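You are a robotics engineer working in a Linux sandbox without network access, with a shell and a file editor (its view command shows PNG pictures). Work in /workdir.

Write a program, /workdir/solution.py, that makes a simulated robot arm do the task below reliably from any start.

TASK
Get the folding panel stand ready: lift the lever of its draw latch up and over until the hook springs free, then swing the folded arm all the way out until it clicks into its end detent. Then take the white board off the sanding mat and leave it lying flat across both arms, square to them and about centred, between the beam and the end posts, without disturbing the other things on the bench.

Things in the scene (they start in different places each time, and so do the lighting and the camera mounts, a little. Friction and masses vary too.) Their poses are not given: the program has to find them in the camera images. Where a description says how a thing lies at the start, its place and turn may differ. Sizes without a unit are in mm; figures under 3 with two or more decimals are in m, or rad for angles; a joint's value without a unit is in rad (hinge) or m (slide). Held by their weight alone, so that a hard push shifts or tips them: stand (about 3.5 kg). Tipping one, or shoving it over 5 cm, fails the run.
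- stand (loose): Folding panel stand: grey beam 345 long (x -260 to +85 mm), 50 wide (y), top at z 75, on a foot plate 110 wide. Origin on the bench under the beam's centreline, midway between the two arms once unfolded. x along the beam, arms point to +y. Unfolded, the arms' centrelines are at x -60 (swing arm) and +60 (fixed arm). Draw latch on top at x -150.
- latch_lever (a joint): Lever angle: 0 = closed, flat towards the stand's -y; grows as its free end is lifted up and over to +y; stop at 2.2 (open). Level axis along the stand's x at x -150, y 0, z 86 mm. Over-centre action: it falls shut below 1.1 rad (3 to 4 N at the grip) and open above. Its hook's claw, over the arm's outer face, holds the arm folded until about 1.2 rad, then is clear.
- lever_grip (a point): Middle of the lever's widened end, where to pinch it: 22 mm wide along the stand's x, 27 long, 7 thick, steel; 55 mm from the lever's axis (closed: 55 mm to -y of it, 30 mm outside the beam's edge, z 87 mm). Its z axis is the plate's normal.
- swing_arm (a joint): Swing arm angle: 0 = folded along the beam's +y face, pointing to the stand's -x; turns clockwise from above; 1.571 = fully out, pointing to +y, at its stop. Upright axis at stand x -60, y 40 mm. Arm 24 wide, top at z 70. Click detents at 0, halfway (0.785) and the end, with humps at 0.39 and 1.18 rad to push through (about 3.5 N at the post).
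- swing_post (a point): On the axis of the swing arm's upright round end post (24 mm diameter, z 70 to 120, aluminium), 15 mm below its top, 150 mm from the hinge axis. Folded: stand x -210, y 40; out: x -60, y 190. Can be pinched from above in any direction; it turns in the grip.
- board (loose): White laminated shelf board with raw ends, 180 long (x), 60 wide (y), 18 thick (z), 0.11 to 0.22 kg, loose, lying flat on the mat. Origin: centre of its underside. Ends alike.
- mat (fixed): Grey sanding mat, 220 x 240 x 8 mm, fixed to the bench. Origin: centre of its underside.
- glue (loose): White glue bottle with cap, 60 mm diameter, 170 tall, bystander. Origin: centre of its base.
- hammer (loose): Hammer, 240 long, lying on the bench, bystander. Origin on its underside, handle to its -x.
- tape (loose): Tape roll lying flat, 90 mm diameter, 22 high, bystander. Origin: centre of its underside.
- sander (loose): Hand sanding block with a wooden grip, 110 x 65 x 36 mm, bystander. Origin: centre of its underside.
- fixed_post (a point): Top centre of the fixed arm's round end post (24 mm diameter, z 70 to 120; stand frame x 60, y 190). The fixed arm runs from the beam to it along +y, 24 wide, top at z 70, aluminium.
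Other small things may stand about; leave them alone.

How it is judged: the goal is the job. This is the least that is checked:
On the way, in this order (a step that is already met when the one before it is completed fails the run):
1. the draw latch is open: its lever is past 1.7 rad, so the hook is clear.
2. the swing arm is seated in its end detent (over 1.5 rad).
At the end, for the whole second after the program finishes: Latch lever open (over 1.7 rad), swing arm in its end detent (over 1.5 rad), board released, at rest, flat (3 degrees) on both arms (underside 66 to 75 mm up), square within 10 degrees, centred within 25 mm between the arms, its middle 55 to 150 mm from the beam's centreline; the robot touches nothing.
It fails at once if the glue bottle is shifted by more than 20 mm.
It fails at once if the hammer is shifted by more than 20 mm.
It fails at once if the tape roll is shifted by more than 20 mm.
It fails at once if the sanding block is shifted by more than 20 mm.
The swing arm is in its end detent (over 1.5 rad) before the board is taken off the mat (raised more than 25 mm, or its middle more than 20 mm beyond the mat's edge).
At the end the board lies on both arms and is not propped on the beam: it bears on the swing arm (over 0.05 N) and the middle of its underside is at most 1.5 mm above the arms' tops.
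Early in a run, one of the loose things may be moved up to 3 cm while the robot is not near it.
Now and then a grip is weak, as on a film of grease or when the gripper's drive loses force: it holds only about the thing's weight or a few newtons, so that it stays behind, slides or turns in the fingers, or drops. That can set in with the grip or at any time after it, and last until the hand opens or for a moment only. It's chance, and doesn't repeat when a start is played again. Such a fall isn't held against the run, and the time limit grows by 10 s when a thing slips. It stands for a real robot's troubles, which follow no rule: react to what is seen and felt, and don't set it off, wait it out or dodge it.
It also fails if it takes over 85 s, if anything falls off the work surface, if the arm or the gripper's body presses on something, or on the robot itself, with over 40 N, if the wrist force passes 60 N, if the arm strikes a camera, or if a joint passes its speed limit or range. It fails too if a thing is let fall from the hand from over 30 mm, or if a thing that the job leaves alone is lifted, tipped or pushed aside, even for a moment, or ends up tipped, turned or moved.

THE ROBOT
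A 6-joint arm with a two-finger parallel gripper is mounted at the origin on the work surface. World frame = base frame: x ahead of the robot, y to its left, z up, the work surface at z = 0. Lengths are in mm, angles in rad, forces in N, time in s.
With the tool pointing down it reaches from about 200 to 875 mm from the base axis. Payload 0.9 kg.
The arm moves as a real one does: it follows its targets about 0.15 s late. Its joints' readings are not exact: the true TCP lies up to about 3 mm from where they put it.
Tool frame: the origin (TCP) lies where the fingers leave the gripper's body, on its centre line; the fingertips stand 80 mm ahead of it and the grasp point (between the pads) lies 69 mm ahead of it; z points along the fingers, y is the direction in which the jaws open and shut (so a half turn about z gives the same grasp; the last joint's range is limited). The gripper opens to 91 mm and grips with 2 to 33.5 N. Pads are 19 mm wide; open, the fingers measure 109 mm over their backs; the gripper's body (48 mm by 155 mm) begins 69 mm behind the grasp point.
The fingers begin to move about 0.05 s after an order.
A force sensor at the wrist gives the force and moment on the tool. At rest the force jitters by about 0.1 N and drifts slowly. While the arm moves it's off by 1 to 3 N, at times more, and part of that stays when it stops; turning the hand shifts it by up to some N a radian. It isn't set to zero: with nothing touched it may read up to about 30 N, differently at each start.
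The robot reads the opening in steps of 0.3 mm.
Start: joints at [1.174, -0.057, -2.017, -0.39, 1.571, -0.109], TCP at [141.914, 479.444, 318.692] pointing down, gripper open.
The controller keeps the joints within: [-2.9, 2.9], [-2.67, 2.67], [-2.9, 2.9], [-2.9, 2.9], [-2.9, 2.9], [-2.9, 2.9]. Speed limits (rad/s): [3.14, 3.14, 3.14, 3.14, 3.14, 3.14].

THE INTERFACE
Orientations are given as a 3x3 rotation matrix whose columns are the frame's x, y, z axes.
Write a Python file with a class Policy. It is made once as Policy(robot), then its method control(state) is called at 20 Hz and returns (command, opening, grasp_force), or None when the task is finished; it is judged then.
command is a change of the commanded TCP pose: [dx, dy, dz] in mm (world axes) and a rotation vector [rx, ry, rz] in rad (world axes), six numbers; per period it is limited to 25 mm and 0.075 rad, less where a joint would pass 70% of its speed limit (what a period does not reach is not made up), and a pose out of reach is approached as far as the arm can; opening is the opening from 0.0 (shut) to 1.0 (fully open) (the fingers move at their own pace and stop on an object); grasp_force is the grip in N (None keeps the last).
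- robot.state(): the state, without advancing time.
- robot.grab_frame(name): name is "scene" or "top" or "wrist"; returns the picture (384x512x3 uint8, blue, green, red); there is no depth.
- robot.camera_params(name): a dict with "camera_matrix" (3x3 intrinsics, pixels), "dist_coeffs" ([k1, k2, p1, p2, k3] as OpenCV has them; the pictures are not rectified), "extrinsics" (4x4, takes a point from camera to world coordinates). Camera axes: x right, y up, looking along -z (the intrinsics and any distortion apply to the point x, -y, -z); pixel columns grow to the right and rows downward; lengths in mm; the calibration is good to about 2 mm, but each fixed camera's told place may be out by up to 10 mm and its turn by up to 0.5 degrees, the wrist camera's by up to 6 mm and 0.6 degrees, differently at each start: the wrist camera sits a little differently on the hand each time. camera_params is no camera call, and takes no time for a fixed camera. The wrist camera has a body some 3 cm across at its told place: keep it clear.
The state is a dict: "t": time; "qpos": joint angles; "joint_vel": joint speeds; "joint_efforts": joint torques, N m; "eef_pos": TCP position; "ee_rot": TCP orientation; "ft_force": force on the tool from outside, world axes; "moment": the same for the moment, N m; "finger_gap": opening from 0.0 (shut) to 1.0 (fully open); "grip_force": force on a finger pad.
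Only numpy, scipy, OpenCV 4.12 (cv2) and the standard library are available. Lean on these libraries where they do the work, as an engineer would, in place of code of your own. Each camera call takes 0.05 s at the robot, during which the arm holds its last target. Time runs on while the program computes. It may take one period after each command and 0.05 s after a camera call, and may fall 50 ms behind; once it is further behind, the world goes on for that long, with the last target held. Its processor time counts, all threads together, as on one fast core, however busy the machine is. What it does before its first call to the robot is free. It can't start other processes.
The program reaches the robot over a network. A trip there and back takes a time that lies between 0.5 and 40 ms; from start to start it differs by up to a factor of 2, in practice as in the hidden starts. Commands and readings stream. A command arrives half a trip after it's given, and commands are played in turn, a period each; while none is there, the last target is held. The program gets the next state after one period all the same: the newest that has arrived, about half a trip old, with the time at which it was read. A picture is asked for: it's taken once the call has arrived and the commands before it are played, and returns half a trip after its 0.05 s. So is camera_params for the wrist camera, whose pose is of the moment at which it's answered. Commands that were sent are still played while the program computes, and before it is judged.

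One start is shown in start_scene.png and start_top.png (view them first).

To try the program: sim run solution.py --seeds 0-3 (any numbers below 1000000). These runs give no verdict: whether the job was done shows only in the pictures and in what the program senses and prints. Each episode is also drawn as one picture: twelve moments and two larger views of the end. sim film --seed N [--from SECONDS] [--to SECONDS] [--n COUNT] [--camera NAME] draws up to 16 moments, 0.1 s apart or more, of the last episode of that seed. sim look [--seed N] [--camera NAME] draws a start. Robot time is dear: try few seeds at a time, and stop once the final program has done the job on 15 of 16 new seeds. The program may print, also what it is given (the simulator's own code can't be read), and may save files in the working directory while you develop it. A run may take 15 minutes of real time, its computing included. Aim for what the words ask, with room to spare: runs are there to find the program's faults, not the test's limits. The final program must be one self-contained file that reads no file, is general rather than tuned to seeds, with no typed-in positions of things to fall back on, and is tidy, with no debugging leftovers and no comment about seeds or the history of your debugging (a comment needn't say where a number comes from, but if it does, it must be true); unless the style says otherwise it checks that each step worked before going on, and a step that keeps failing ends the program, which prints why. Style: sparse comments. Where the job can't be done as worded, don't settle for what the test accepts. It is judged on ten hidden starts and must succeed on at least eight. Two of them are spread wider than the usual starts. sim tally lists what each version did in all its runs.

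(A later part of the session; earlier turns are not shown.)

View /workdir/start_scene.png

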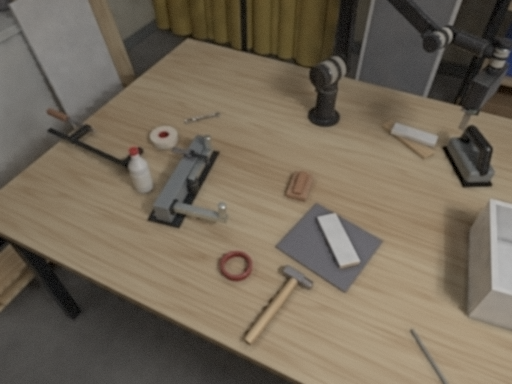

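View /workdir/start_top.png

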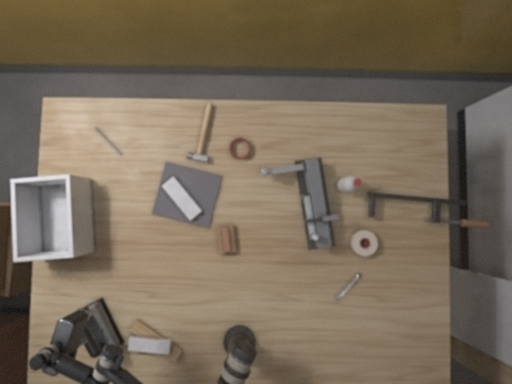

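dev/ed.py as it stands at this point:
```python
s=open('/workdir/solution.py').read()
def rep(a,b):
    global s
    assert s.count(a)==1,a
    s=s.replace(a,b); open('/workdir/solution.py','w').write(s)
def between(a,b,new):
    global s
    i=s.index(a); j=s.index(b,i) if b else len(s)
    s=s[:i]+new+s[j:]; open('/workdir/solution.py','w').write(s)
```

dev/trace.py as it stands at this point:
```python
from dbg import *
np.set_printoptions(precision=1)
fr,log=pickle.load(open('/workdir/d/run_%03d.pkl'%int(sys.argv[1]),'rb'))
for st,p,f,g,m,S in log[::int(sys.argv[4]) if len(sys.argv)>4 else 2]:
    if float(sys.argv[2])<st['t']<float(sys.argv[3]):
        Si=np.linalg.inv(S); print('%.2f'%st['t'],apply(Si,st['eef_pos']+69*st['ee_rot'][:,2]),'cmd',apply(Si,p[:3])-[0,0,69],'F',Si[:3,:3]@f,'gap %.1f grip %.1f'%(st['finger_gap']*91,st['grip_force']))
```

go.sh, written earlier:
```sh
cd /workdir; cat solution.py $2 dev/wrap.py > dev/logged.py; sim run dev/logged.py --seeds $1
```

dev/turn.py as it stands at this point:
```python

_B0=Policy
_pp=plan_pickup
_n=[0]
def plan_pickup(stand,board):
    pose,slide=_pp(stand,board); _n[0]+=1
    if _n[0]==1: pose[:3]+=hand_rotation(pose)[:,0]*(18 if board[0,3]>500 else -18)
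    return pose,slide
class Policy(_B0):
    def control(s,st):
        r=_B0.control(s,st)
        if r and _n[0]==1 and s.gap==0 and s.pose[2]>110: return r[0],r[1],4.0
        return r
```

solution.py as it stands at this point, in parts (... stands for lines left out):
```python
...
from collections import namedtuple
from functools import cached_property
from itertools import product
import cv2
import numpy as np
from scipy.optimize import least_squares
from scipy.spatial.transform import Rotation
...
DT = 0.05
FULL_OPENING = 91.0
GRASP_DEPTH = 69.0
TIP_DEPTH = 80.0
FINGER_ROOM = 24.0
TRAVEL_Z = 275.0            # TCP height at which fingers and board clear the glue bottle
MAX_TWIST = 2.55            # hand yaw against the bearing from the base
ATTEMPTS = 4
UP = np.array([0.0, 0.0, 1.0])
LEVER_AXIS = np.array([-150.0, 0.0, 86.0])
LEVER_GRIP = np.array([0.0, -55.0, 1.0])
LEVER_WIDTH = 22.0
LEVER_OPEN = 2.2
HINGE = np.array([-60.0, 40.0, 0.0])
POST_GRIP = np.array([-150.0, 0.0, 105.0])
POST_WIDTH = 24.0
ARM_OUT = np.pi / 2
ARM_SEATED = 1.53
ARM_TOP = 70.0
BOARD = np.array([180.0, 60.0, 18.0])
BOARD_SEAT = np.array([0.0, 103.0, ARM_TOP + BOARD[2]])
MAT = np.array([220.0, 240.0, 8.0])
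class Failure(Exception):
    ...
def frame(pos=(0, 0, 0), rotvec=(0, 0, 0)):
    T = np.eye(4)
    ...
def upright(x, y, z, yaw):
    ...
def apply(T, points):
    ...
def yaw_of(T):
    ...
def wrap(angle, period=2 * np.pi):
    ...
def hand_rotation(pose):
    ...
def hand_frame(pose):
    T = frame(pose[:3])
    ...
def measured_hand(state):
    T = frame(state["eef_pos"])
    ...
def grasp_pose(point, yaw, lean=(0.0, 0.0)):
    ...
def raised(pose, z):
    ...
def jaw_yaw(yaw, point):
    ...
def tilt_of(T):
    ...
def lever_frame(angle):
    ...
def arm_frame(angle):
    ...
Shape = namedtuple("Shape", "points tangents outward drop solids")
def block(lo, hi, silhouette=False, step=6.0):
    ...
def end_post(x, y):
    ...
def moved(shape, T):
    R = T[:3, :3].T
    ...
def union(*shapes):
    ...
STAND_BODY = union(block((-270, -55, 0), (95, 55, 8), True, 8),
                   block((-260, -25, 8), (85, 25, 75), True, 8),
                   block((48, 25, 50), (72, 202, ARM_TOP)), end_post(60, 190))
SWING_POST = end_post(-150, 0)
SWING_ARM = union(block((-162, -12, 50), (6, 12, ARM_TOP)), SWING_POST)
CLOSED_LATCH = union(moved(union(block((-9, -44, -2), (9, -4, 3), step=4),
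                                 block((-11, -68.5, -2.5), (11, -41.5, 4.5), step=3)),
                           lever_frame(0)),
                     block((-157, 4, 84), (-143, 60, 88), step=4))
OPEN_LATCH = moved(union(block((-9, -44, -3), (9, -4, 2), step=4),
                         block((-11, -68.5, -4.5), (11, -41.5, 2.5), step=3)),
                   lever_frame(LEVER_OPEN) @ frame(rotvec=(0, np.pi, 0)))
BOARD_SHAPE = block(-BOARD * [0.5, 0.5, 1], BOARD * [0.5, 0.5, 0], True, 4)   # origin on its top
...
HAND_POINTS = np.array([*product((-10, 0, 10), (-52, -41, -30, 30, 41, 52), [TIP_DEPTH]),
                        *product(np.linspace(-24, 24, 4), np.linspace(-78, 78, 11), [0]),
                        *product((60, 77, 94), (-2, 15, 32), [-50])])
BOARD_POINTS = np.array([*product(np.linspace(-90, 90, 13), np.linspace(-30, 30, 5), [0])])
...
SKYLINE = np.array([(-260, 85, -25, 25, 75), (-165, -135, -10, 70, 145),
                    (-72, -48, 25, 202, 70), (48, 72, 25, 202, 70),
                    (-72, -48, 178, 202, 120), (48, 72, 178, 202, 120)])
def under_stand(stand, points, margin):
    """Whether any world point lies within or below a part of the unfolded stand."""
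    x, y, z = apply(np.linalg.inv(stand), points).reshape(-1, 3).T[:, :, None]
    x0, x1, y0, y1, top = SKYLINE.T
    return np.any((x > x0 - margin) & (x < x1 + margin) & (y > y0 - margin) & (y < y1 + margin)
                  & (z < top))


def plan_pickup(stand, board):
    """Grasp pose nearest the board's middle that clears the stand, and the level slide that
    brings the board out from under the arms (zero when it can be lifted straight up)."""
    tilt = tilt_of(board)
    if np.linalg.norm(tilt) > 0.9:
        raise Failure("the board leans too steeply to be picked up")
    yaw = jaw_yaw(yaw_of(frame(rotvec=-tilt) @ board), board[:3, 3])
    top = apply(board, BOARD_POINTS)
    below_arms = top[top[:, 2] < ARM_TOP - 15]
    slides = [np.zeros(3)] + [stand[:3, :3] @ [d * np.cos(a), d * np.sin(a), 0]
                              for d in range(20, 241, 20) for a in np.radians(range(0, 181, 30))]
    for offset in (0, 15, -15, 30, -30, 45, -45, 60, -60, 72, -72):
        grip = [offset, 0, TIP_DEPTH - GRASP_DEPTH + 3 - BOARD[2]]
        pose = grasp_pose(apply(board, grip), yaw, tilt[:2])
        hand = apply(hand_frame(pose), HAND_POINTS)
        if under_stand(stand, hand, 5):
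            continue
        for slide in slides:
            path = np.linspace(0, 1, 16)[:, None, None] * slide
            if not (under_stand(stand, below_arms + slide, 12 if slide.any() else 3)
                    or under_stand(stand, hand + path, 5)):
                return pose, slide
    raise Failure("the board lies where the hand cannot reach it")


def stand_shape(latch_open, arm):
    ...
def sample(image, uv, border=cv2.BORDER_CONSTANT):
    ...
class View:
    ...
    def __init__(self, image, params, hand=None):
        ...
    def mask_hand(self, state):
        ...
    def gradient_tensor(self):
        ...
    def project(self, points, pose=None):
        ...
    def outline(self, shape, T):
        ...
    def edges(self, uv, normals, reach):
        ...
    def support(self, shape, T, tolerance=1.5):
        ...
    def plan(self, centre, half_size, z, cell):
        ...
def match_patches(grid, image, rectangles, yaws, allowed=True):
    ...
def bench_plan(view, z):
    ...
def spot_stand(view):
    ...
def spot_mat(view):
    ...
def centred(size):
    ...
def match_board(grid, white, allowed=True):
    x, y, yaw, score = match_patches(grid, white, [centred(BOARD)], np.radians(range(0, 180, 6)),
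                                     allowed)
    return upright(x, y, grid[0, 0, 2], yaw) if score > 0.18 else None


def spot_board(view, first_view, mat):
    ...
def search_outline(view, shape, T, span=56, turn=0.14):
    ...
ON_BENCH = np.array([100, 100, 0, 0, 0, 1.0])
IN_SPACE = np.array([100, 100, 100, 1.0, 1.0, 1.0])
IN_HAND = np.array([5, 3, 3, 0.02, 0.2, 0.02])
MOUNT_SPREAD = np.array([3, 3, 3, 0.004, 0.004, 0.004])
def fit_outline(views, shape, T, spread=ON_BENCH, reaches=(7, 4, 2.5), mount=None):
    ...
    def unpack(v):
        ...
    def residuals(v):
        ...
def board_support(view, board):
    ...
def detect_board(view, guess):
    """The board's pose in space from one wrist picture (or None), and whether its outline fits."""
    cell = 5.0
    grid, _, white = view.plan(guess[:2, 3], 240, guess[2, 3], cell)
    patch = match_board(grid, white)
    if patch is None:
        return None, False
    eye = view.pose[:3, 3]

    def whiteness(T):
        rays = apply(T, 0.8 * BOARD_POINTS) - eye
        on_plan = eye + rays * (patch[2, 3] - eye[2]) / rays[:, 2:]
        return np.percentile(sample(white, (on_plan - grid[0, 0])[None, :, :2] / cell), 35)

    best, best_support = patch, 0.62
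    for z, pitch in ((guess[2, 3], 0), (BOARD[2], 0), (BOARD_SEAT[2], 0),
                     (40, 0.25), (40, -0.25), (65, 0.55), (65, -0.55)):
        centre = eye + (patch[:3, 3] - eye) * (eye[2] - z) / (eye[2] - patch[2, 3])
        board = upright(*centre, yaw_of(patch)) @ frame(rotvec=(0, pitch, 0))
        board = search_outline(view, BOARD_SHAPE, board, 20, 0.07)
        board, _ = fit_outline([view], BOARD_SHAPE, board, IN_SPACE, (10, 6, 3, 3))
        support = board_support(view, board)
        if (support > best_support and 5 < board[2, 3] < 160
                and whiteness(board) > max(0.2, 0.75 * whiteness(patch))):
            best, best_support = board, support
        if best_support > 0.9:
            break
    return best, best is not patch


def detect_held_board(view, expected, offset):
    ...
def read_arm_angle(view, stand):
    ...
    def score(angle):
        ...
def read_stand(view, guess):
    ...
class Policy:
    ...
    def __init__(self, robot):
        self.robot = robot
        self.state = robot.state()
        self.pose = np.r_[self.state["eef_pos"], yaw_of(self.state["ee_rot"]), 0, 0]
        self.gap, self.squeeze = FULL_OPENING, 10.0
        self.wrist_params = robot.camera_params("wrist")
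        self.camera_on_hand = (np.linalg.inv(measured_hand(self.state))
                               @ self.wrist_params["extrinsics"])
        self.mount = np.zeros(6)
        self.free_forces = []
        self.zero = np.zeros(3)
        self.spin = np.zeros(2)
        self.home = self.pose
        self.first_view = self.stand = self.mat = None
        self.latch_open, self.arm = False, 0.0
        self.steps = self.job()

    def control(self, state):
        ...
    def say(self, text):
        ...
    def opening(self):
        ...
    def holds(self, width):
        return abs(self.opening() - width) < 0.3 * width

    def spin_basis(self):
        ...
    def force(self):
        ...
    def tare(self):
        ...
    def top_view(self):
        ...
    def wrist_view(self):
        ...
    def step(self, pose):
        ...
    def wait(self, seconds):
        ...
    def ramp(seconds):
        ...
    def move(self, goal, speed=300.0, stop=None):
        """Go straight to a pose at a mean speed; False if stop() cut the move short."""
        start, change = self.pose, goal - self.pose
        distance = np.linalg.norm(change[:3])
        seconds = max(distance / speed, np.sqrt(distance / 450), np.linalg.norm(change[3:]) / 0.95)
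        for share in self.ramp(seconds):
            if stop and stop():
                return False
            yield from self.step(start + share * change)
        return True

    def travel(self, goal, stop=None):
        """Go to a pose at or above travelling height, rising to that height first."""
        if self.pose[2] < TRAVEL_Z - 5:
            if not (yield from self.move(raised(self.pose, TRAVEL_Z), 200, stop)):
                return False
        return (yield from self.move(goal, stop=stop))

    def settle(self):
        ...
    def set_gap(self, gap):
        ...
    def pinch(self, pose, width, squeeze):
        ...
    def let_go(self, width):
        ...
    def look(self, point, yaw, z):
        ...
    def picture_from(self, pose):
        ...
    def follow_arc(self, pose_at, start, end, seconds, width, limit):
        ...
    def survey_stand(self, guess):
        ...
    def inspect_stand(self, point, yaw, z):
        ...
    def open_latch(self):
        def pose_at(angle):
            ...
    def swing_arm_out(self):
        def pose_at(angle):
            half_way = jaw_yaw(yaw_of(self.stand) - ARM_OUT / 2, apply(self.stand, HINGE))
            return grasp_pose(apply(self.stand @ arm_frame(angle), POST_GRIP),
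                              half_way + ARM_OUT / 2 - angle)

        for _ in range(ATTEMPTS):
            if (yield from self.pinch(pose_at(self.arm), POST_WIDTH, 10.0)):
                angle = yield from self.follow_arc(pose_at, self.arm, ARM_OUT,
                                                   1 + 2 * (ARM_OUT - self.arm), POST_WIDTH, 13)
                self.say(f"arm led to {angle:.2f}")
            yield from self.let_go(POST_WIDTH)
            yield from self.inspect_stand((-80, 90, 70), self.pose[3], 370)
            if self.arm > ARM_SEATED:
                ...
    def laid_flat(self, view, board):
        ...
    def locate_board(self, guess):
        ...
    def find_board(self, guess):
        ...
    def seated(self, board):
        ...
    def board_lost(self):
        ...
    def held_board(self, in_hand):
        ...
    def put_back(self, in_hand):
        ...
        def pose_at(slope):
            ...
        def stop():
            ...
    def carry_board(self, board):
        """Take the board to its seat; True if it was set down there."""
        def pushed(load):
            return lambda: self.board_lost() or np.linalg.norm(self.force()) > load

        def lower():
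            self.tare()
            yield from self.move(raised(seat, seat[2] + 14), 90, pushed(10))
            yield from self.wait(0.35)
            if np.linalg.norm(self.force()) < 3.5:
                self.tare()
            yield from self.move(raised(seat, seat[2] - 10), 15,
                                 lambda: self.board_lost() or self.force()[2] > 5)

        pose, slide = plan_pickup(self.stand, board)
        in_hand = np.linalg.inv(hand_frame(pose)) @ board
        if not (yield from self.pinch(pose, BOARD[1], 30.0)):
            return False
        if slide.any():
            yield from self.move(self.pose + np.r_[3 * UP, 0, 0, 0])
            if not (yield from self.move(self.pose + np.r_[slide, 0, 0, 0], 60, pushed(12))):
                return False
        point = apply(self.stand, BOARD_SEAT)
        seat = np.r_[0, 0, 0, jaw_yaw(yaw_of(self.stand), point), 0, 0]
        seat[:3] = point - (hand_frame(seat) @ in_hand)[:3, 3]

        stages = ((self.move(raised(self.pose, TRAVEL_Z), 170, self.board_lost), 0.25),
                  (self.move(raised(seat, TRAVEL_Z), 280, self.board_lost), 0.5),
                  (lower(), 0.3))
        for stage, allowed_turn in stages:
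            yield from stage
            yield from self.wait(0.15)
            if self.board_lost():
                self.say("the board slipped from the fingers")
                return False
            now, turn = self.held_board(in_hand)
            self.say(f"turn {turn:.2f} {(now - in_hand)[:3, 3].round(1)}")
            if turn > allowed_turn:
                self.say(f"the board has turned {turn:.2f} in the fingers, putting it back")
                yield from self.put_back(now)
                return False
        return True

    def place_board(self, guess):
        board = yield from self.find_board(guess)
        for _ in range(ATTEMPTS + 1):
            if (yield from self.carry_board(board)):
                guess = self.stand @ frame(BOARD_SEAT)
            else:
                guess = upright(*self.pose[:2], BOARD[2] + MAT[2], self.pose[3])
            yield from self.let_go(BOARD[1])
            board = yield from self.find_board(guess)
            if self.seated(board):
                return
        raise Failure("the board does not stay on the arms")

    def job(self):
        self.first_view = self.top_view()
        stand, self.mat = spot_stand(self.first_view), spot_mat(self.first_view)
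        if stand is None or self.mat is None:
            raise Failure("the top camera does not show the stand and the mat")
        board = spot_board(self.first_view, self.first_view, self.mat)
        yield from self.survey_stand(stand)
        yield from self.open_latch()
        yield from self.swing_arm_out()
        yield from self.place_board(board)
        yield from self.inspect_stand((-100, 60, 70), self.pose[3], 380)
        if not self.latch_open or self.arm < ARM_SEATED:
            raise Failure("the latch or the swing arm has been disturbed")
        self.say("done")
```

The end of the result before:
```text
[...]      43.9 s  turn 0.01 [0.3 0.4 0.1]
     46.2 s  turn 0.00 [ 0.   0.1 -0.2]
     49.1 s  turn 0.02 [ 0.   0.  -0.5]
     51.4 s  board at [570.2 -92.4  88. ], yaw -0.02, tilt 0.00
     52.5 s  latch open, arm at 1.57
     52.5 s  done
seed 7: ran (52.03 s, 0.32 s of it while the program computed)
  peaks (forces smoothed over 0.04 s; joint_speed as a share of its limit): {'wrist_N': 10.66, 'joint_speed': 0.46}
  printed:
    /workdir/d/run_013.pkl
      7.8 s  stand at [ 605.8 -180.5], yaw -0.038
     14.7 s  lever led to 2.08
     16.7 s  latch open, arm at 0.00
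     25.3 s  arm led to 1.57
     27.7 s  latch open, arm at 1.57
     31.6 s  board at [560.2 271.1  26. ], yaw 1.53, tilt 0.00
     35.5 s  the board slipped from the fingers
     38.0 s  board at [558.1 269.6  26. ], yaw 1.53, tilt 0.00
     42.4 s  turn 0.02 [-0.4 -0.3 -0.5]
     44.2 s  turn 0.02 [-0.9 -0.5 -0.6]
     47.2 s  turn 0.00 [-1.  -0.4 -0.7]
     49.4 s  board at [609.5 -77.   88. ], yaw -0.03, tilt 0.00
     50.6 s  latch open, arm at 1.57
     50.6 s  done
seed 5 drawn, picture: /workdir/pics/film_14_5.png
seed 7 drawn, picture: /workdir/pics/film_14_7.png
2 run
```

```bash
cd /workdir/dev; python3 - <<'E'
from ed import *
rep("best, best_support = patch, 0.62","best, best_support = patch, 0.66")
rep("if score > 0.18 else None","if score > 0.22 else None")
E
sed -i 's/(18 if board\[0,3\]>500 else -18)/(50 if board[0,3]>500 else -50)/; s/r\[1\],4.0/r[1],6.0/; s/s.gap==0 and s.pose\[2\]>110/s.gap==0 and s.pose[2]>110 and s.squeeze>20/' turn.py
sh go.sh 6,9 dev/turn.py
sed -i 's/if y<330:/if y<[380,330,290,250,200,150][int(s.name[-7:-4])%6]:/' drop.py; sh go.sh 11-14 dev/drop.py
```

```text
seed 6: ran (56.46 s, 0.23 s of it while the program computed)
  peaks (forces smoothed over 0.04 s; joint_speed as a share of its limit): {'wrist_N': 9.05, 'joint_speed': 0.45}
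  printed:
    /workdir/d/run_014.pkl
      7.9 s  stand at [ 652.1 -238.3], yaw -0.048
     14.8 s  lever led to 2.08
     16.7 s  latch open, arm at 0.00
     25.3 s  arm led to 1.57
     27.6 s  latch open, arm at 1.57
     29.6 s  board at [389.2 249.9  26. ], yaw 2.81, tilt 0.00
     34.1 s  turn 0.93 [-14.6   0.9  45.2]
     34.1 s  the board has turned 0.93 in the fingers, putting it back
     42.3 s  board at [365.8 255.8  26. ], yaw 2.81, tilt 0.00
     46.8 s  turn 0.02 [ 1.8  0.5 -0.9]
     48.7 s  turn 0.03 [ 0.9  0.8 -1.2]
     51.7 s  turn 0.02 [ 0.9  0.7 -1. ]
     53.9 s  board at [ 659.2 -135.7   88. ], yaw -0.05, tilt 0.00
     55.1 s  latch open, arm at 1.58
     55.1 s  done
seed 9: ran (56.72 s, 0.17 s of it while the program computed)
  peaks (forces smoothed over 0.04 s; joint_speed as a share of its limit): {'wrist_N': 11.75, 'joint_speed': 0.45}
  printed:
    /workdir/d/run_015.pkl
      7.5 s  stand at [ 647.8 -102.4], yaw -0.055
     14.3 s  lever led to 2.08
     16.3 s  latch open, arm at 0.00
     24.8 s  arm led to 1.57
     27.2 s  latch open, arm at 1.55
     31.1 s  board at [506.8 266.2  26. ], yaw 1.65, tilt 0.00
     35.7 s  turn 0.37 [ 0.3 -0.3 17.9]
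     35.7 s  the board has turned 0.37 in the fingers, putting it back
     42.5 s  board at [528.8 255.4  26. ], yaw 1.65, tilt 0.00
     47.0 s  turn 0.03 [-2.   0.3 -0.5]
     49.0 s  turn 0.03 [-2.3  0.1 -0.6]
     52.0 s  turn 0.01 [-2.4 -0.1 -0.6]
     54.2 s  board at [653.4   0.7  88. ], yaw -0.06, tilt 0.00
     55.3 s  latch open, arm at 1.55
     55.3 s  done
seed 6 drawn, picture: /workdir/pics/film_16_6.png
seed 9 drawn, picture: /workdir/pics/film_16_9.png
2 run
seed 11: ran (52.56 s, 0.33 s of it while the program computed)
  peaks (forces smoothed over 0.04 s; joint_speed as a share of its limit): {'wrist_N': 10.48, 'joint_speed': 0.5}
  printed:
    /workdir/d/run_018.pkl
      8.1 s  stand at [ 575.1 -256.8], yaw -0.131
     14.9 s  lever led to 2.08
     16.9 s  latch open, arm at 0.00
     25.5 s  arm led to 1.57
     27.8 s  latch open, arm at 1.57
     29.8 s  board at [458.9 239.1  26. ], yaw 2.14, tilt 0.00
     34.2 s  turn 0.00 [ 0.9 -1.2 -0.2]
    DROP 34.95 367.64161409637643
     35.6 s  the board slipped from the fingers
     38.9 s  board at [521.4   2.1  18. ], yaw 2.57, tilt 0.00
     43.9 s  turn 0.00 [ 1.  -1.1 -0.5]
     44.8 s  turn 0.01 [ 1.1 -1.1 -0.5]
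     47.7 s  turn 0.00 [ 1.3 -1.3 -0.3]
     50.0 s  board at [ 590.8 -154.2   88. ], yaw 3.01, tilt 0.00
     51.1 s  latch open, arm at 1.57
     51.1 s  done
seed 12: ran (53.78 s, 0.62 s of it while the program computed)
  peaks (forces smoothed over 0.04 s; joint_speed as a share of its limit): {'wrist_N': 10.68, 'joint_speed': 0.45}
  printed:
    /workdir/d/run_019.pkl
      7.8 s  stand at [ 616.4 -183.2], yaw -0.065
     14.8 s  lever led to 2.08
     16.7 s  latch open, arm at 0.00
     25.3 s  arm led to 1.57
     27.7 s  latch open, arm at 1.57
     30.2 s  board at [600.2 238.2  26. ], yaw 0.22, tilt 0.00
     34.6 s  turn 0.01 [ 1.3  0.4 -0.9]
    DROP 35.2833 318.0443663354355
     35.9 s  the board slipped from the fingers
     39.4 s  board at [625.1  42.4  18. ], yaw 2.72, tilt 0.00
     45.1 s  turn 0.10 [-0.4  0.4  0.6]
     46.0 s  turn 0.11 [-0.5  0.9  0.7]
     49.0 s  turn 0.10 [-0.4  0.7  0.6]
     51.3 s  board at [628.1 -81.2  88. ], yaw 3.07, tilt 0.00
     52.4 s  latch open, arm at 1.57
     52.4 s  done
seed 13: ran (42.86 s, 0.28 s of it while the program computed)
  peaks (forces smoothed over 0.04 s; joint_speed as a share of its limit): {'wrist_N': 10.19, 'joint_speed': 0.45}
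  printed:
    /workdir/d/run_017.pkl
      7.9 s  stand at [ 590.9 -246.2], yaw -0.029
     14.8 s  lever led to 2.08
     16.7 s  latch open, arm at 0.00
     25.3 s  arm led to 1.57
     27.6 s  latch open, arm at 1.57
     31.4 s  board at [518.2 225.7  26. ], yaw 1.41, tilt 0.00
     35.7 s  turn 0.03 [-1.1 -0.3 -0.7]
    DROP 37.1667 148.92780732847388
     37.5 s  turn 0.43 [3.4 1.  0.6]
     38.1 s  the board slipped from the fingers
     40.3 s  board at [ 590.3 -158.2   88. ], yaw 3.09, tilt 0.00
     41.4 s  latch open, arm at 1.57
     41.4 s  done
seed 14: ran (41.08 s, 0.33 s of it while the program computed)
  peaks (forces smoothed over 0.04 s; joint_speed as a share of its limit): {'wrist_N': 9.59, 'joint_speed': 0.45}
  printed:
    /workdir/d/run_016.pkl
      7.8 s  stand at [704.4 -90. ], yaw 0.271
     14.7 s  lever led to 2.08
     16.6 s  latch open, arm at 0.01
     25.2 s  arm led to 1.57
     27.6 s  latch open, arm at 1.57
     31.3 s  board at [424.5 376.1  26. ], yaw 1.66, tilt 0.00
     35.7 s  turn 0.03 [-0.8  0.9 -0.9]
    DROP 37.0667 188.73115300521263
     37.5 s  turn 0.67 [-5.2  0.1  1.5]
     37.5 s  the board has turned 0.67 in the fingers, putting it back
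     39.7 s  board at [678.6 -16.1  88. ], yaw 0.33, tilt 0.00
     39.7 s  giving up: the board lies where the hand cannot reach it
seed 11 drawn, picture: /workdir/pics/film_20_11.png
seed 12 drawn, picture: /workdir/pics/film_20_12.png
seed 13 drawn, picture: /workdir/pics/film_20_13.png
seed 14 drawn, picture: /workdir/pics/film_20_14.png
4 run
```

View /workdir/pics/film_20_14.png

```bash
cd /workdir; sim film --seed 6 --from 33 --to 40.5 --n 16 --camera wrist; cd dev; python3 trace.py 14 33 41 4; python3 trace.py 16 36.5 39 1
```

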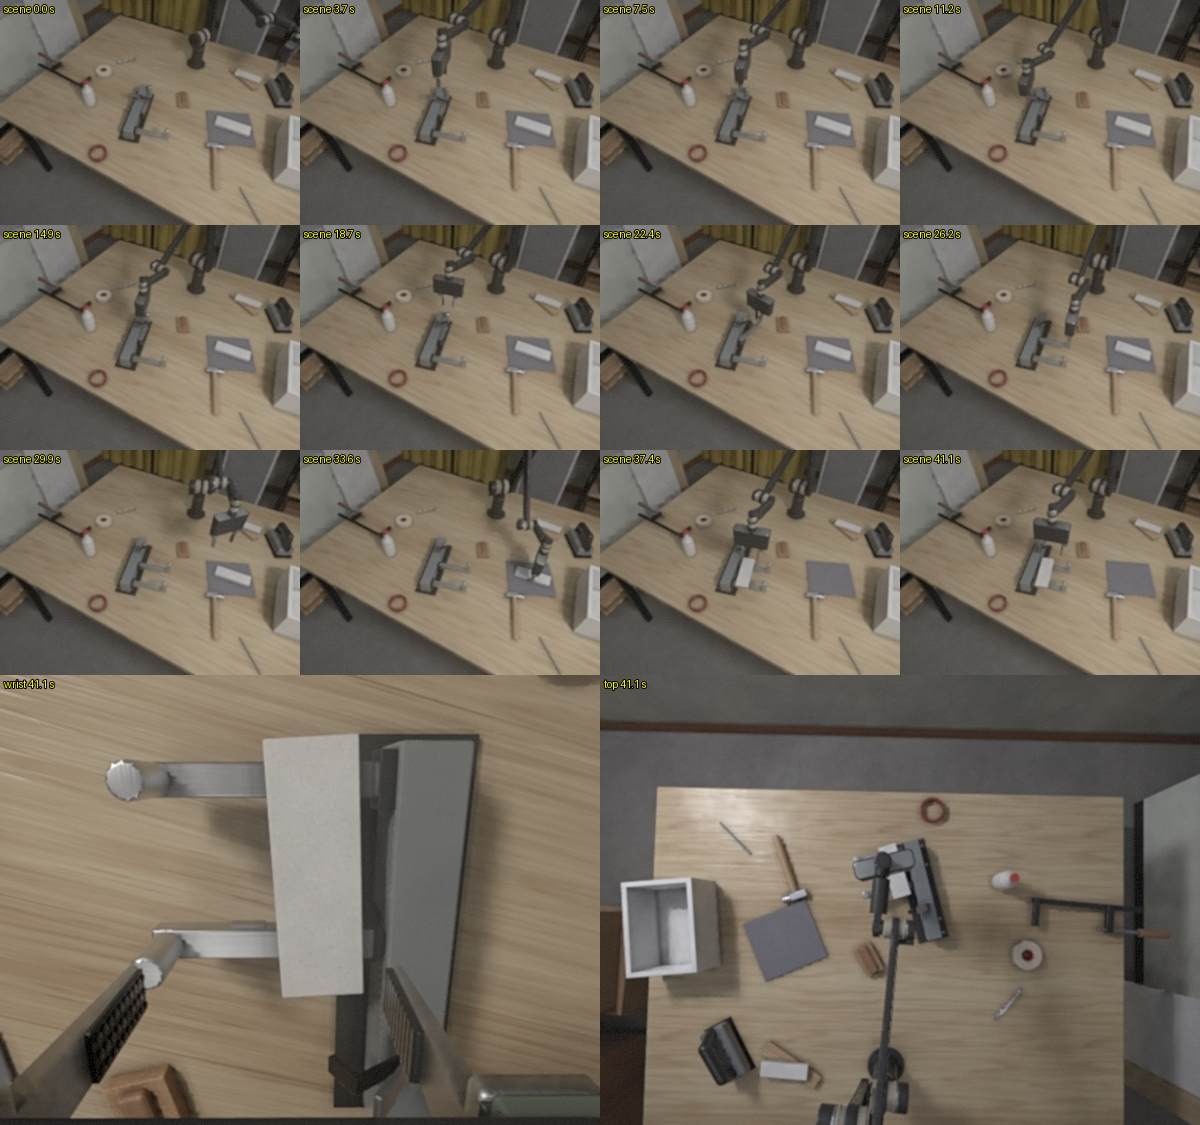

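```text
picture: /workdir/pics/part_1_6.png
33.18 [-336.5  487.3   26.7] cmd [-334.9  488.7   66.2] F [-0.3 -0.1 -1.9] gap 59.7 grip 6.0
33.38 [-336.8  487.2   60.4] cmd [-334.9  488.7  114. ] F [-0.8 -0.1 -3.1] gap 59.7 grip 6.0
33.58 [-336.2  487.6  106.8] cmd [-334.9  488.7  161.8] F [-0.5 -0.1 -1.3] gap 59.7 grip 6.0
33.78 [-336.6  488.1  154. ] cmd [-334.9  488.7  200.6] F [ 1.3  1.8 -2.2] gap 59.7 grip 6.0
33.98 [-336.5  488.9  192.3] cmd [-334.9  488.7  206. ] F [-0.3  1.2 -0.3] gap 59.7 grip 6.0
34.26 [-336.5  488.8  203.5] cmd [-334.9  488.7  208.3] F [ 0.8 -0.2 -2.5] gap 59.7 grip 6.0
34.46 [-336.1  488.3  208.3] cmd [-334.9  488.7  242. ] F [ 0.6  0.1 -2.7] gap 59.7 grip 6.0
34.66 [-334.6  488.   238.7] cmd [-334.9  488.7  283.8] F [ 0.8  1.1 -2.1] gap 59.7 grip 6.0
34.86 [-334.1  488.   279.7] cmd [-334.9  488.7  322.8] F [ 1.2  1.1 -2.5] gap 59.7 grip 6.0
35.06 [-333.9  488.2  317.6] cmd [-333.7  488.3  330.2] F [0.3 0.  0.1] gap 59.7 grip 6.0
35.26 [-331.4  487.6  329.1] cmd [-300.7  477.2  330.2] F [-1.   0.4 -2.1] gap 59.7 grip 6.0
35.46 [-304.4  477.9  329.7] cmd [-292.5  474.5  329. ] F [ 0.9  0.7 -2.2] gap 59.7 grip 6.0
35.66 [-292.7  474.3  328.4] cmd [-292.5  474.5  304.6] F [ 0.2 -0.3 -2.1] gap 59.7 grip 6.0
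35.86 [-291.7  475.   306.4] cmd [-292.5  474.5  262.4] F [ 0.3 -0.  -1.9] gap 59.7 grip 6.0
36.06 [-291.6  475.1  266.2] cmd [-292.5  474.5  220. ] F [-1.6  0.8 -1.6] gap 59.7 grip 6.0
36.26 [-291.5  475.1  223.8] cmd [-292.5  474.5  177.9] F [ 0.3 -0.2 -1.2] gap 59.7 grip 6.0
36.46 [-291.7  475.1  182.2] cmd [-292.5  474.5  153.4] F [ 0.5  0.2 -2.6] gap 59.7 grip 6.0
36.66 [-292.3  474.5  156.8] cmd [-292.5  474.5  150.6] F [ 0.9 -0.   0.5] gap 59.7 grip 12.0
36.86 [-291.8  474.6  150.7] cmd [-292.5  474.5  139.4] F [1.  0.2 0.8] gap 59.7 grip 12.0
37.06 [-292.2  474.2  139.9] cmd [-292.5  474.5  132.2] F [ 0.2 -0.   1.7] gap 59.7 grip 12.0
37.26 [-292.6  474.1  132.5] cmd [-294.3  475.   131.1] F [0.8 0.1 0.6] gap 59.7 grip 12.0
37.46 [-294.4  475.   130.8] cmd [-304.1  477.8  124.1] F [ 1.  -0.1  1. ] gap 59.7 grip 12.0
37.66 [-302.2  477.3  125.2] cmd [-318.9  482.1  110.9] F [0.6 1.1 4.3] gap 59.7 grip 12.0
37.86 [-318.1  482.2  111.3] cmd [-332.2  486.    94.9] F [ 1.7 -0.5  3.1] gap 59.7 grip 12.0
38.06 [-331.6  486.    95.4] cmd [-343.2  489.2   77.1] F [-0.7  0.8  3.2] gap 59.7 grip 12.0
38.26 [-342.7  489.2   77.6] cmd [-351.5  491.6   57.9] F [1.5 0.5 3.1] gap 59.7 grip 12.0
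38.46 [-351.3  491.5   58.5] cmd [-356.9  493.2   38.3] F [ 0.6 -0.4  2.8] gap 59.7 grip 12.0
38.66 [-356.9  493.    39.4] cmd [-358.9  493.7   26.2] F [1.4 0.7 2.6] gap 59.7 grip 12.0
38.86 [-359.   493.5   27.1] cmd [-359.2  493.8   24. ] F [1.2 0.9 2.9] gap 59.7 grip 12.0
39.06 [-359.4  493.7   23.9] cmd [-359.2  493.8   24. ] F [0.5 0.8 2.7] gap 59.7 grip 12.0
39.26 [-359.8  494.4   23.6] cmd [-359.2  493.8   24. ] F [0.5 0.8 3.1] gap 65.7 grip 0.0
39.46 [-359.8  494.3   23.6] cmd [-359.2  493.8   24. ] F [0.7 0.6 2.9] gap 83.3 grip 0.0
39.66 [-359.6  494.    23.6] cmd [-359.2  493.8   30.4] F [0.4 0.3 2.7] gap 83.9 grip 0.0
39.86 [-360.1  492.1   29.9] cmd [-359.2  493.8   62.6] F [-0.8  0.2  2.6] gap 83.9 grip 0.0
40.06 [-359.6  492.8   56.9] cmd [-359.2  493.8   75.8] F [1.4 0.2 3.5] gap 83.9 grip 0.0
40.26 [-360.7  492.2   76.2] cmd [-359.2  493.8  137.5] F [ 0.7 -0.3  1.9] gap 83.9 grip 0.0
40.46 [-359.   493.2  130.4] cmd [-359.2  493.8  199.2] F [-0.1  1.6  1.7] gap 83.9 grip 0.0
40.66 [-358.6  494.6  188.6] cmd [-363.   494.9  212.6] F [2.1 1.  3.9] gap 83.9 grip 0.0
40.86 [-362.6  492.7  209.5] cmd [-373.6  498.   231. ] F [1.7 0.7 2.8] gap 90.7 grip 0.0
36.52 [-99.5 394.9 206.7] cmd [-72.2 313.5 206. ] F [-0.2  1.7 -0.7] gap 59.7 grip 30.0
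36.57 [-93.  376.3 206.8] cmd [-65.7 294.7 206. ] F [-0.7  1.5  0.1] gap 59.7 grip 30.0
36.62 [-86.6 357.5 206.9] cmd [-59.3 275.9 206. ] F [0.5 1.  0.4] gap 59.7 grip 30.0
36.67 [-80.2 338.8 206.9] cmd [-52.8 257.1 206. ] F [ 1.8  2.1 -3.5] gap 59.7 grip 30.0
36.72 [-73.8 320.  206.9] cmd [-46.4 238.3 206. ] F [ 0.1  2.1 -2.8] gap 59.7 grip 30.0
36.77 [-67.3 301.2 207. ] cmd [-39.9 219.5 206. ] F [ 0.1 -0.8 -2.9] gap 59.7 grip 30.0
36.82 [-60.9 282.5 206.9] cmd [-33.5 200.7 206. ] F [ 0.2  1.  -0.6] gap 59.7 grip 30.0
36.87 [-54.5 263.7 207. ] cmd [-27.1 181.9 206. ] F [-0.7  1.  -2.4] gap 59.7 grip 30.0
36.92 [-48.  244.9 207. ] cmd [-20.8 163.8 206. ] F [-1.8 -1.  -0.2] gap 59.7 grip 30.0
36.97 [-41.6 226.1 207.1] cmd [-15.1 147.1 206. ] F [-2.7  1.   0.3] gap 59.7 grip 30.0
37.02 [-35.2 207.4 207.1] cmd [-10.2 132.7 206. ] F [-0.7  1.7 -1.4] gap 59.7 grip 30.0
37.07 [-28.9 188.7 207.1] cmd [ -6.2 121.2 206. ] F [ 1.2  0.2 -3.2] gap 59.7 grip 30.0
37.12 [-23.1 170.3 207.2] cmd [ -3.3 112.7 206. ] F [ 1.5 -0.7 -3. ] gap 59.7 grip 30.0
37.17 [-18.1 151.7 207.2] cmd [ -1.4 107.2 206. ] F [-0.6 -5.4 -0.4] gap 60.9 grip 0.0
37.22 [-13.2 137.  207.9] cmd [ -0.4 104.2 206. ] F [-0.4 -2.2 -1.1] gap 65.7 grip 0.0
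37.27 [ -9.2 124.9 208.3] cmd [ -0.  103.1 206. ] F [-0.7 -1.  -1.1] gap 69.1 grip 0.0
37.32 [ -6.3 115.5 208.3] cmd [ -0. 103. 206.] F [-0.4 -1.9  0.1] gap 69.4 grip 0.0
37.37 [ -4.3 108.9 208.2] cmd [ -0. 103. 206.] F [ 0.1 -1.7 -0.1] gap 64.9 grip 0.0
37.42 [ -2.8 105.1 207.9] cmd [ -0. 103. 206.] F [ 0.7 -0.3 -0.3] gap 58.3 grip 0.0
37.47 [ -1.9 103.1 207.5] cmd [ -0. 103. 206.] F [-0.3  0.3  0.4] gap 51.2 grip 0.0
37.52 [ -1.3 102.4 207. ] cmd [ -0.  103.  206.6] F [-0.4 -0.2  0.2] gap 43.8 grip 0.0
37.64 [ -0.5 102.8 206.3] cmd [ -0.  103.  206.6] F [-0.6  0.2  0. ] gap 25.3 grip 0.0
37.69 [ -0.2 103.3 206.2] cmd [ -0.  103.  206.6] F [0.2 0.3 0.2] gap 17.9 grip 0.0
37.74 [ -0.1 103.4 206.2] cmd [ -0.  103.  206.6] F [-0.1 -0.   0.3] gap 15.4 grip 0.0
37.79 [ -0.1 103.3 206.3] cmd [ -0.  103.  206.6] F [-0.2  0.   0.3] gap 20.2 grip 0.0
37.84 [ -0.  103.4 206.4] cmd [ -0.  103.  206.6] F [-0.2 -0.1  0.3] gap 26.7 grip 0.0
37.89 [ -0.1 103.4 206.4] cmd [ -0.  103.  206.6] F [ 0.2 -0.3  0.2] gap 33.8 grip 0.0
37.94 [ -0.1 103.3 206.3] cmd [ -0.  103.  206.6] F [ 0.1 -0.2  0.4] gap 41.2 grip 0.0
37.99 [ -0.1 103.2 206.3] cmd [ -0.  103.  206.6] F [-0.  -0.   0.3] gap 48.6 grip 0.0
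38.04 [ -0.1 103.1 206.3] cmd [ -0.  103.  206.6] F [-0.1 -0.   0.2] gap 56.0 grip 0.0
38.09 [ -0.1 103.1 206.2] cmd [ -0.  103.  206.6] F [0.1 0.  0.1] gap 63.4 grip 0.0
38.14 [ -0.1 103.1 206.2] cmd [ -0.  103.  206.6] F [0.1 0.  0.3] gap 71.1 grip 0.0
38.19 [ -0.2 103.  206.3] cmd [ -0.  103.  206.6] F [0.1 0.  0.2] gap 78.2 grip 0.0
38.24 [ -0.2 103.  206.3] cmd [ -0.  103.  206.6] F [0.1 0.1 0.1] gap 81.9 grip 0.0
38.29 [ -0.2 103.  206.2] cmd [ -0.  103.  206.6] F [-0.1 -0.   0.1] gap 83.3 grip 0.0
38.34 [ -0.2 103.  206.2] cmd [ -0.  103.  206.6] F [-0.   0.1  0.1] gap 83.6 grip 0.0
38.39 [ -0.2 102.9 206.2] cmd [ -0.  103.  206.6] F [-0.  -0.1  0.1] gap 83.9 grip 0.0
38.44 [ -0.2 103.  206.2] cmd [ -0.  103.  207.5] F [ 0.1 -0.   0. ] gap 83.9 grip 0.0
38.49 [ -0.2 103.  206.2] cmd [ -0. 103. 213.] F [0.1 0.1 0.1] gap 83.9 grip 0.0
38.54 [ -0.2 102.9 206.2] cmd [ -0.  103.  221.1] F [0.1 0.1 0. ] gap 83.9 grip 0.0
38.59 [ -0.3 103.  206.4] cmd [ -0.  103.  229.1] F [ 0.2  0.3 -0.1] gap 83.9 grip 0.0
38.64 [ -0.6 103.  207.5] cmd [ -0.  103.  237.2] F [-0.4  0.5 -0.6] gap 83.9 grip 0.0
38.69 [ -0.8 103.  211.3] cmd [ -0.  103.  245.3] F [ 0.7 -0.2 -0.1] gap 83.9 grip 0.0
38.74 [ -0.5 102.9 217.8] cmd [ -0.  103.  250.8] F [ 1.3  0.3 -0.1] gap 83.9 grip 0.0
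38.79 [ -0.2 102.7 225.6] cmd [ -0.  103.  251.6] F [0.1 0.5 0.2] gap 83.9 grip 0.0
38.84 [  0.2 102.5 233.5] cmd [ -0.  103.  251.6] F [0.7 0.3 1.4] gap 83.9 grip 0.0
38.89 [  0.4 102.4 240.6] cmd [ -0.  103.  251.6] F [0.7 0.6 1.7] gap 83.9 grip 0.0
38.94 [  0.6 102.3 245.7] cmd [ -1.1 103.  250.2] F [0.5 0.3 0.6] gap 83.9 grip 0.0
38.99 [  0.4 102.4 248.5] cmd [ -5.4 103.  244.3] F [-0.2 -0.8  0. ] gap 83.9 grip 0.0
```

```bash
cd /workdir/dev; python3 - <<'E'
from ed import *
rep('''def plan_pickup(stand, board):
    """Grasp pose nearest the board's middle that clears the stand, and the level slide that
    brings the board out from under the arms (zero when it can be lifted straight up)."""
''','''def plan_pickup(stand, board, obstructed):
    """Grasp pose nearest the board's middle that avoids the stand and the obstructed poses,
    and the level slide that frees the board from under the arms (zero if it is free)."""
''')
rep('''    for offset in (0, 15, -15, 30, -30, 45, -45, 60, -60, 72, -72):
        grip = [offset, 0, TIP_DEPTH - GRASP_DEPTH + 3 - BOARD[2]]
''','''    for offset, tip_gap in product((0, 15, -15, 30, -30, 45, -45, 60, -60, 72, -72), (3, 8)):
        grip = [offset, 0, TIP_DEPTH - GRASP_DEPTH + tip_gap - BOARD[2]]
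''')
rep('''        if under_stand(stand, hand, 5):
            continue''','''        if under_stand(stand, hand, 5) or any(np.linalg.norm((pose - p)[:2]) < 25
                                              for p in obstructed):
            continue''')
rep("plan_pickup(self.stand, board)","plan_pickup(self.stand, board, self.obstructed)")
rep('''30.0)):
            return False
''','''30.0)):
            if self.gap > 0:
                self.say("the fingers met something on the way down")
                self.obstructed.append(pose)
            return False
''')
rep("        self.steps = self.job()","        self.obstructed = []\n        self.steps = self.job()")
rep("abs(self.opening() - width) < 0.3 * width","abs(self.opening() - width) < 7")
rep('''            self.say(f"turn {turn:.2f} {(now - in_hand)[:3, 3].round(1)}")
''','')
between("    def place_board",None,'''    def place_board(self, guess):
        for carries in range(ATTEMPTS + 2):
            board = yield from self.find_board(guess)
            if self.seated(board):
                return board
            if carries > ATTEMPTS:
                break
            if (yield from self.carry_board(board)):
                guess = self.stand @ frame(BOARD_SEAT)
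            else:
                guess = upright(*self.pose[:2], BOARD[2] + MAT[2], self.pose[3])
            yield from self.let_go(BOARD[1])
        raise Failure("the board does not stay on the arms")

    def job(self):
        self.first_view = self.top_view()
        stand, self.mat = spot_stand(self.first_view), spot_mat(self.first_view)
        if stand is None or self.mat is None:
            raise Failure("the top camera does not show the stand and the mat")
        board = spot_board(self.first_view, self.first_view, self.mat)
        yield from self.survey_stand(stand)
        for _ in range(2):
            if not self.latch_open:
                yield from self.open_latch()
            if self.arm < ARM_SEATED:
                yield from self.swing_arm_out()
            board = yield from self.place_board(board)
            yield from self.inspect_stand((-100, 60, 70), self.pose[3], 380)
            if self.latch_open and self.arm >= ARM_SEATED:
                x, y, _ = apply(np.linalg.inv(self.stand), board[:3, 3])
                skew = np.degrees(wrap(yaw_of(board) - yaw_of(self.stand), np.pi))
                self.say(f"done: board {x:.0f} mm off centre, {y:.0f} mm from the beam's "
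                         f"centreline, {skew:.1f} degrees off square")
                return
        raise Failure("the latch or the swing arm does not stay in place")
''')
rep("if self.arm > ARM_SEATED:","if self.arm >= ARM_SEATED:")
E
cat > lose.py <<'E'

_B0=Policy
class Policy(_B0):
    t1=t2=0
    def control(s,st):
        r=_B0.control(s,st); k=int(s.name[-7:-4])%2
        if r and s.gap==0 and s.stand is not None:
            p=apply(np.linalg.inv(s.stand),st['eef_pos']+69*st['ee_rot'][:,2])
            if not s.t1 and s.squeeze==13 and p[2]>(118,136)[k]: s.t1=st['t']; print('LOSE LEVER',st['t'])
            if not s.t2 and s.squeeze==10 and p[1]>(125,165)[k]: s.t2=st['t']; print('LOSE POST',st['t'])
            if s.t1 and st['t']<s.t1+0.3: return r[0],0.28,r[2]
            if s.t2 and st['t']<s.t2+0.4: return r[0],0.38,r[2]
        return r
E
sh go.sh 15-16 dev/lose.py; sed -i 's/if y<\[.*%6\]:/if y<195:/' drop.py; sh go.sh 14 dev/drop.py
```

```text
seed 15: ran (66.7 s, 0.3 s of it while the program computed)
  peaks (forces smoothed over 0.04 s; joint_speed as a share of its limit): {'wrist_N': 8.93, 'joint_speed': 0.47}
  printed:
    /workdir/d/run_020.pkl
      8.1 s  the pictures of the stand disagree by 19.8 mm
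     12.7 s  stand at [ 632.8 -267.6], yaw 0.016
    LOSE LEVER 20.1667
     20.9 s  lever led to 1.25
     23.1 s  latch closed, arm at 0.00
     29.9 s  lever led to 2.08
     31.8 s  latch open, arm at 0.00
    LOSE POST 37.875
     38.3 s  arm led to 0.80
     40.7 s  latch open, arm at 0.80
     46.6 s  arm led to 1.57
     49.0 s  latch open, arm at 1.55
     52.6 s  board at [436.2 274.5  26. ], yaw 1.35, tilt 0.00
     64.2 s  board at [ 631.4 -163.7   88. ], yaw 0.02, tilt 0.00
     65.3 s  latch open, arm at 1.58
     65.3 s  done: board 3 mm off centre, 102 mm from the beam's centreline, -0.1 degrees off square
seed 16: ran (51.44 s, 0.1 s of it while the program computed)
  peaks (forces smoothed over 0.04 s; joint_speed as a share of its limit): {'wrist_N': 9.45, 'joint_speed': 0.46}
  printed:
    /workdir/d/run_021.pkl
      7.8 s  stand at [ 621.2 -214.6], yaw 0.278
    LOSE LEVER 12.825
     14.5 s  lever led to 2.08
     16.5 s  latch open, arm at 0.01
    LOSE POST 23.2417
     23.7 s  arm led to 1.18
     26.0 s  latch open, arm at 1.17
     31.2 s  arm led to 1.57
     33.6 s  latch open, arm at 1.57
     37.5 s  board at [349.5 236.7  26. ], yaw 1.87, tilt 0.00
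     49.0 s  board at [ 592.7 -114.7   88. ], yaw 0.28, tilt 0.00
     50.1 s  latch open, arm at 1.57
     50.1 s  done: board 1 mm off centre, 103 mm from the beam's centreline, 0.2 degrees off square
seed 15 drawn, picture: /workdir/pics/film_22_15.png
seed 16 drawn, picture: /workdir/pics/film_22_16.png
2 run
seed 14: ran (51.4 s, 0.36 s of it while the program computed)
  peaks (forces smoothed over 0.04 s; joint_speed as a share of its limit): {'wrist_N': 9.48, 'joint_speed': 0.45}
  printed:
    /workdir/d/run_022.pkl
      7.8 s  stand at [704.4 -90. ], yaw 0.271
     14.6 s  lever led to 2.08
     16.6 s  latch open, arm at 0.01
     25.1 s  arm led to 1.57
     27.5 s  latch open, arm at 1.57
     31.2 s  board at [424.5 376.1  26. ], yaw 1.66, tilt 0.00
    DROP 36.9833 188.68559192899582
     37.3 s  the board has turned 1.12 in the fingers, putting it back
     39.4 s  board at [678.4 -14.6  88. ], yaw 0.31, tilt 0.00
     48.8 s  board at [677.9   9.7  88. ], yaw 0.27, tilt 0.00
     50.0 s  latch open, arm at 1.57
     50.0 s  done: board 2 mm off centre, 102 mm from the beam's centreline, -0.2 degrees off square
seed 14 drawn, picture: /workdir/pics/film_23_14.png
1 run
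```

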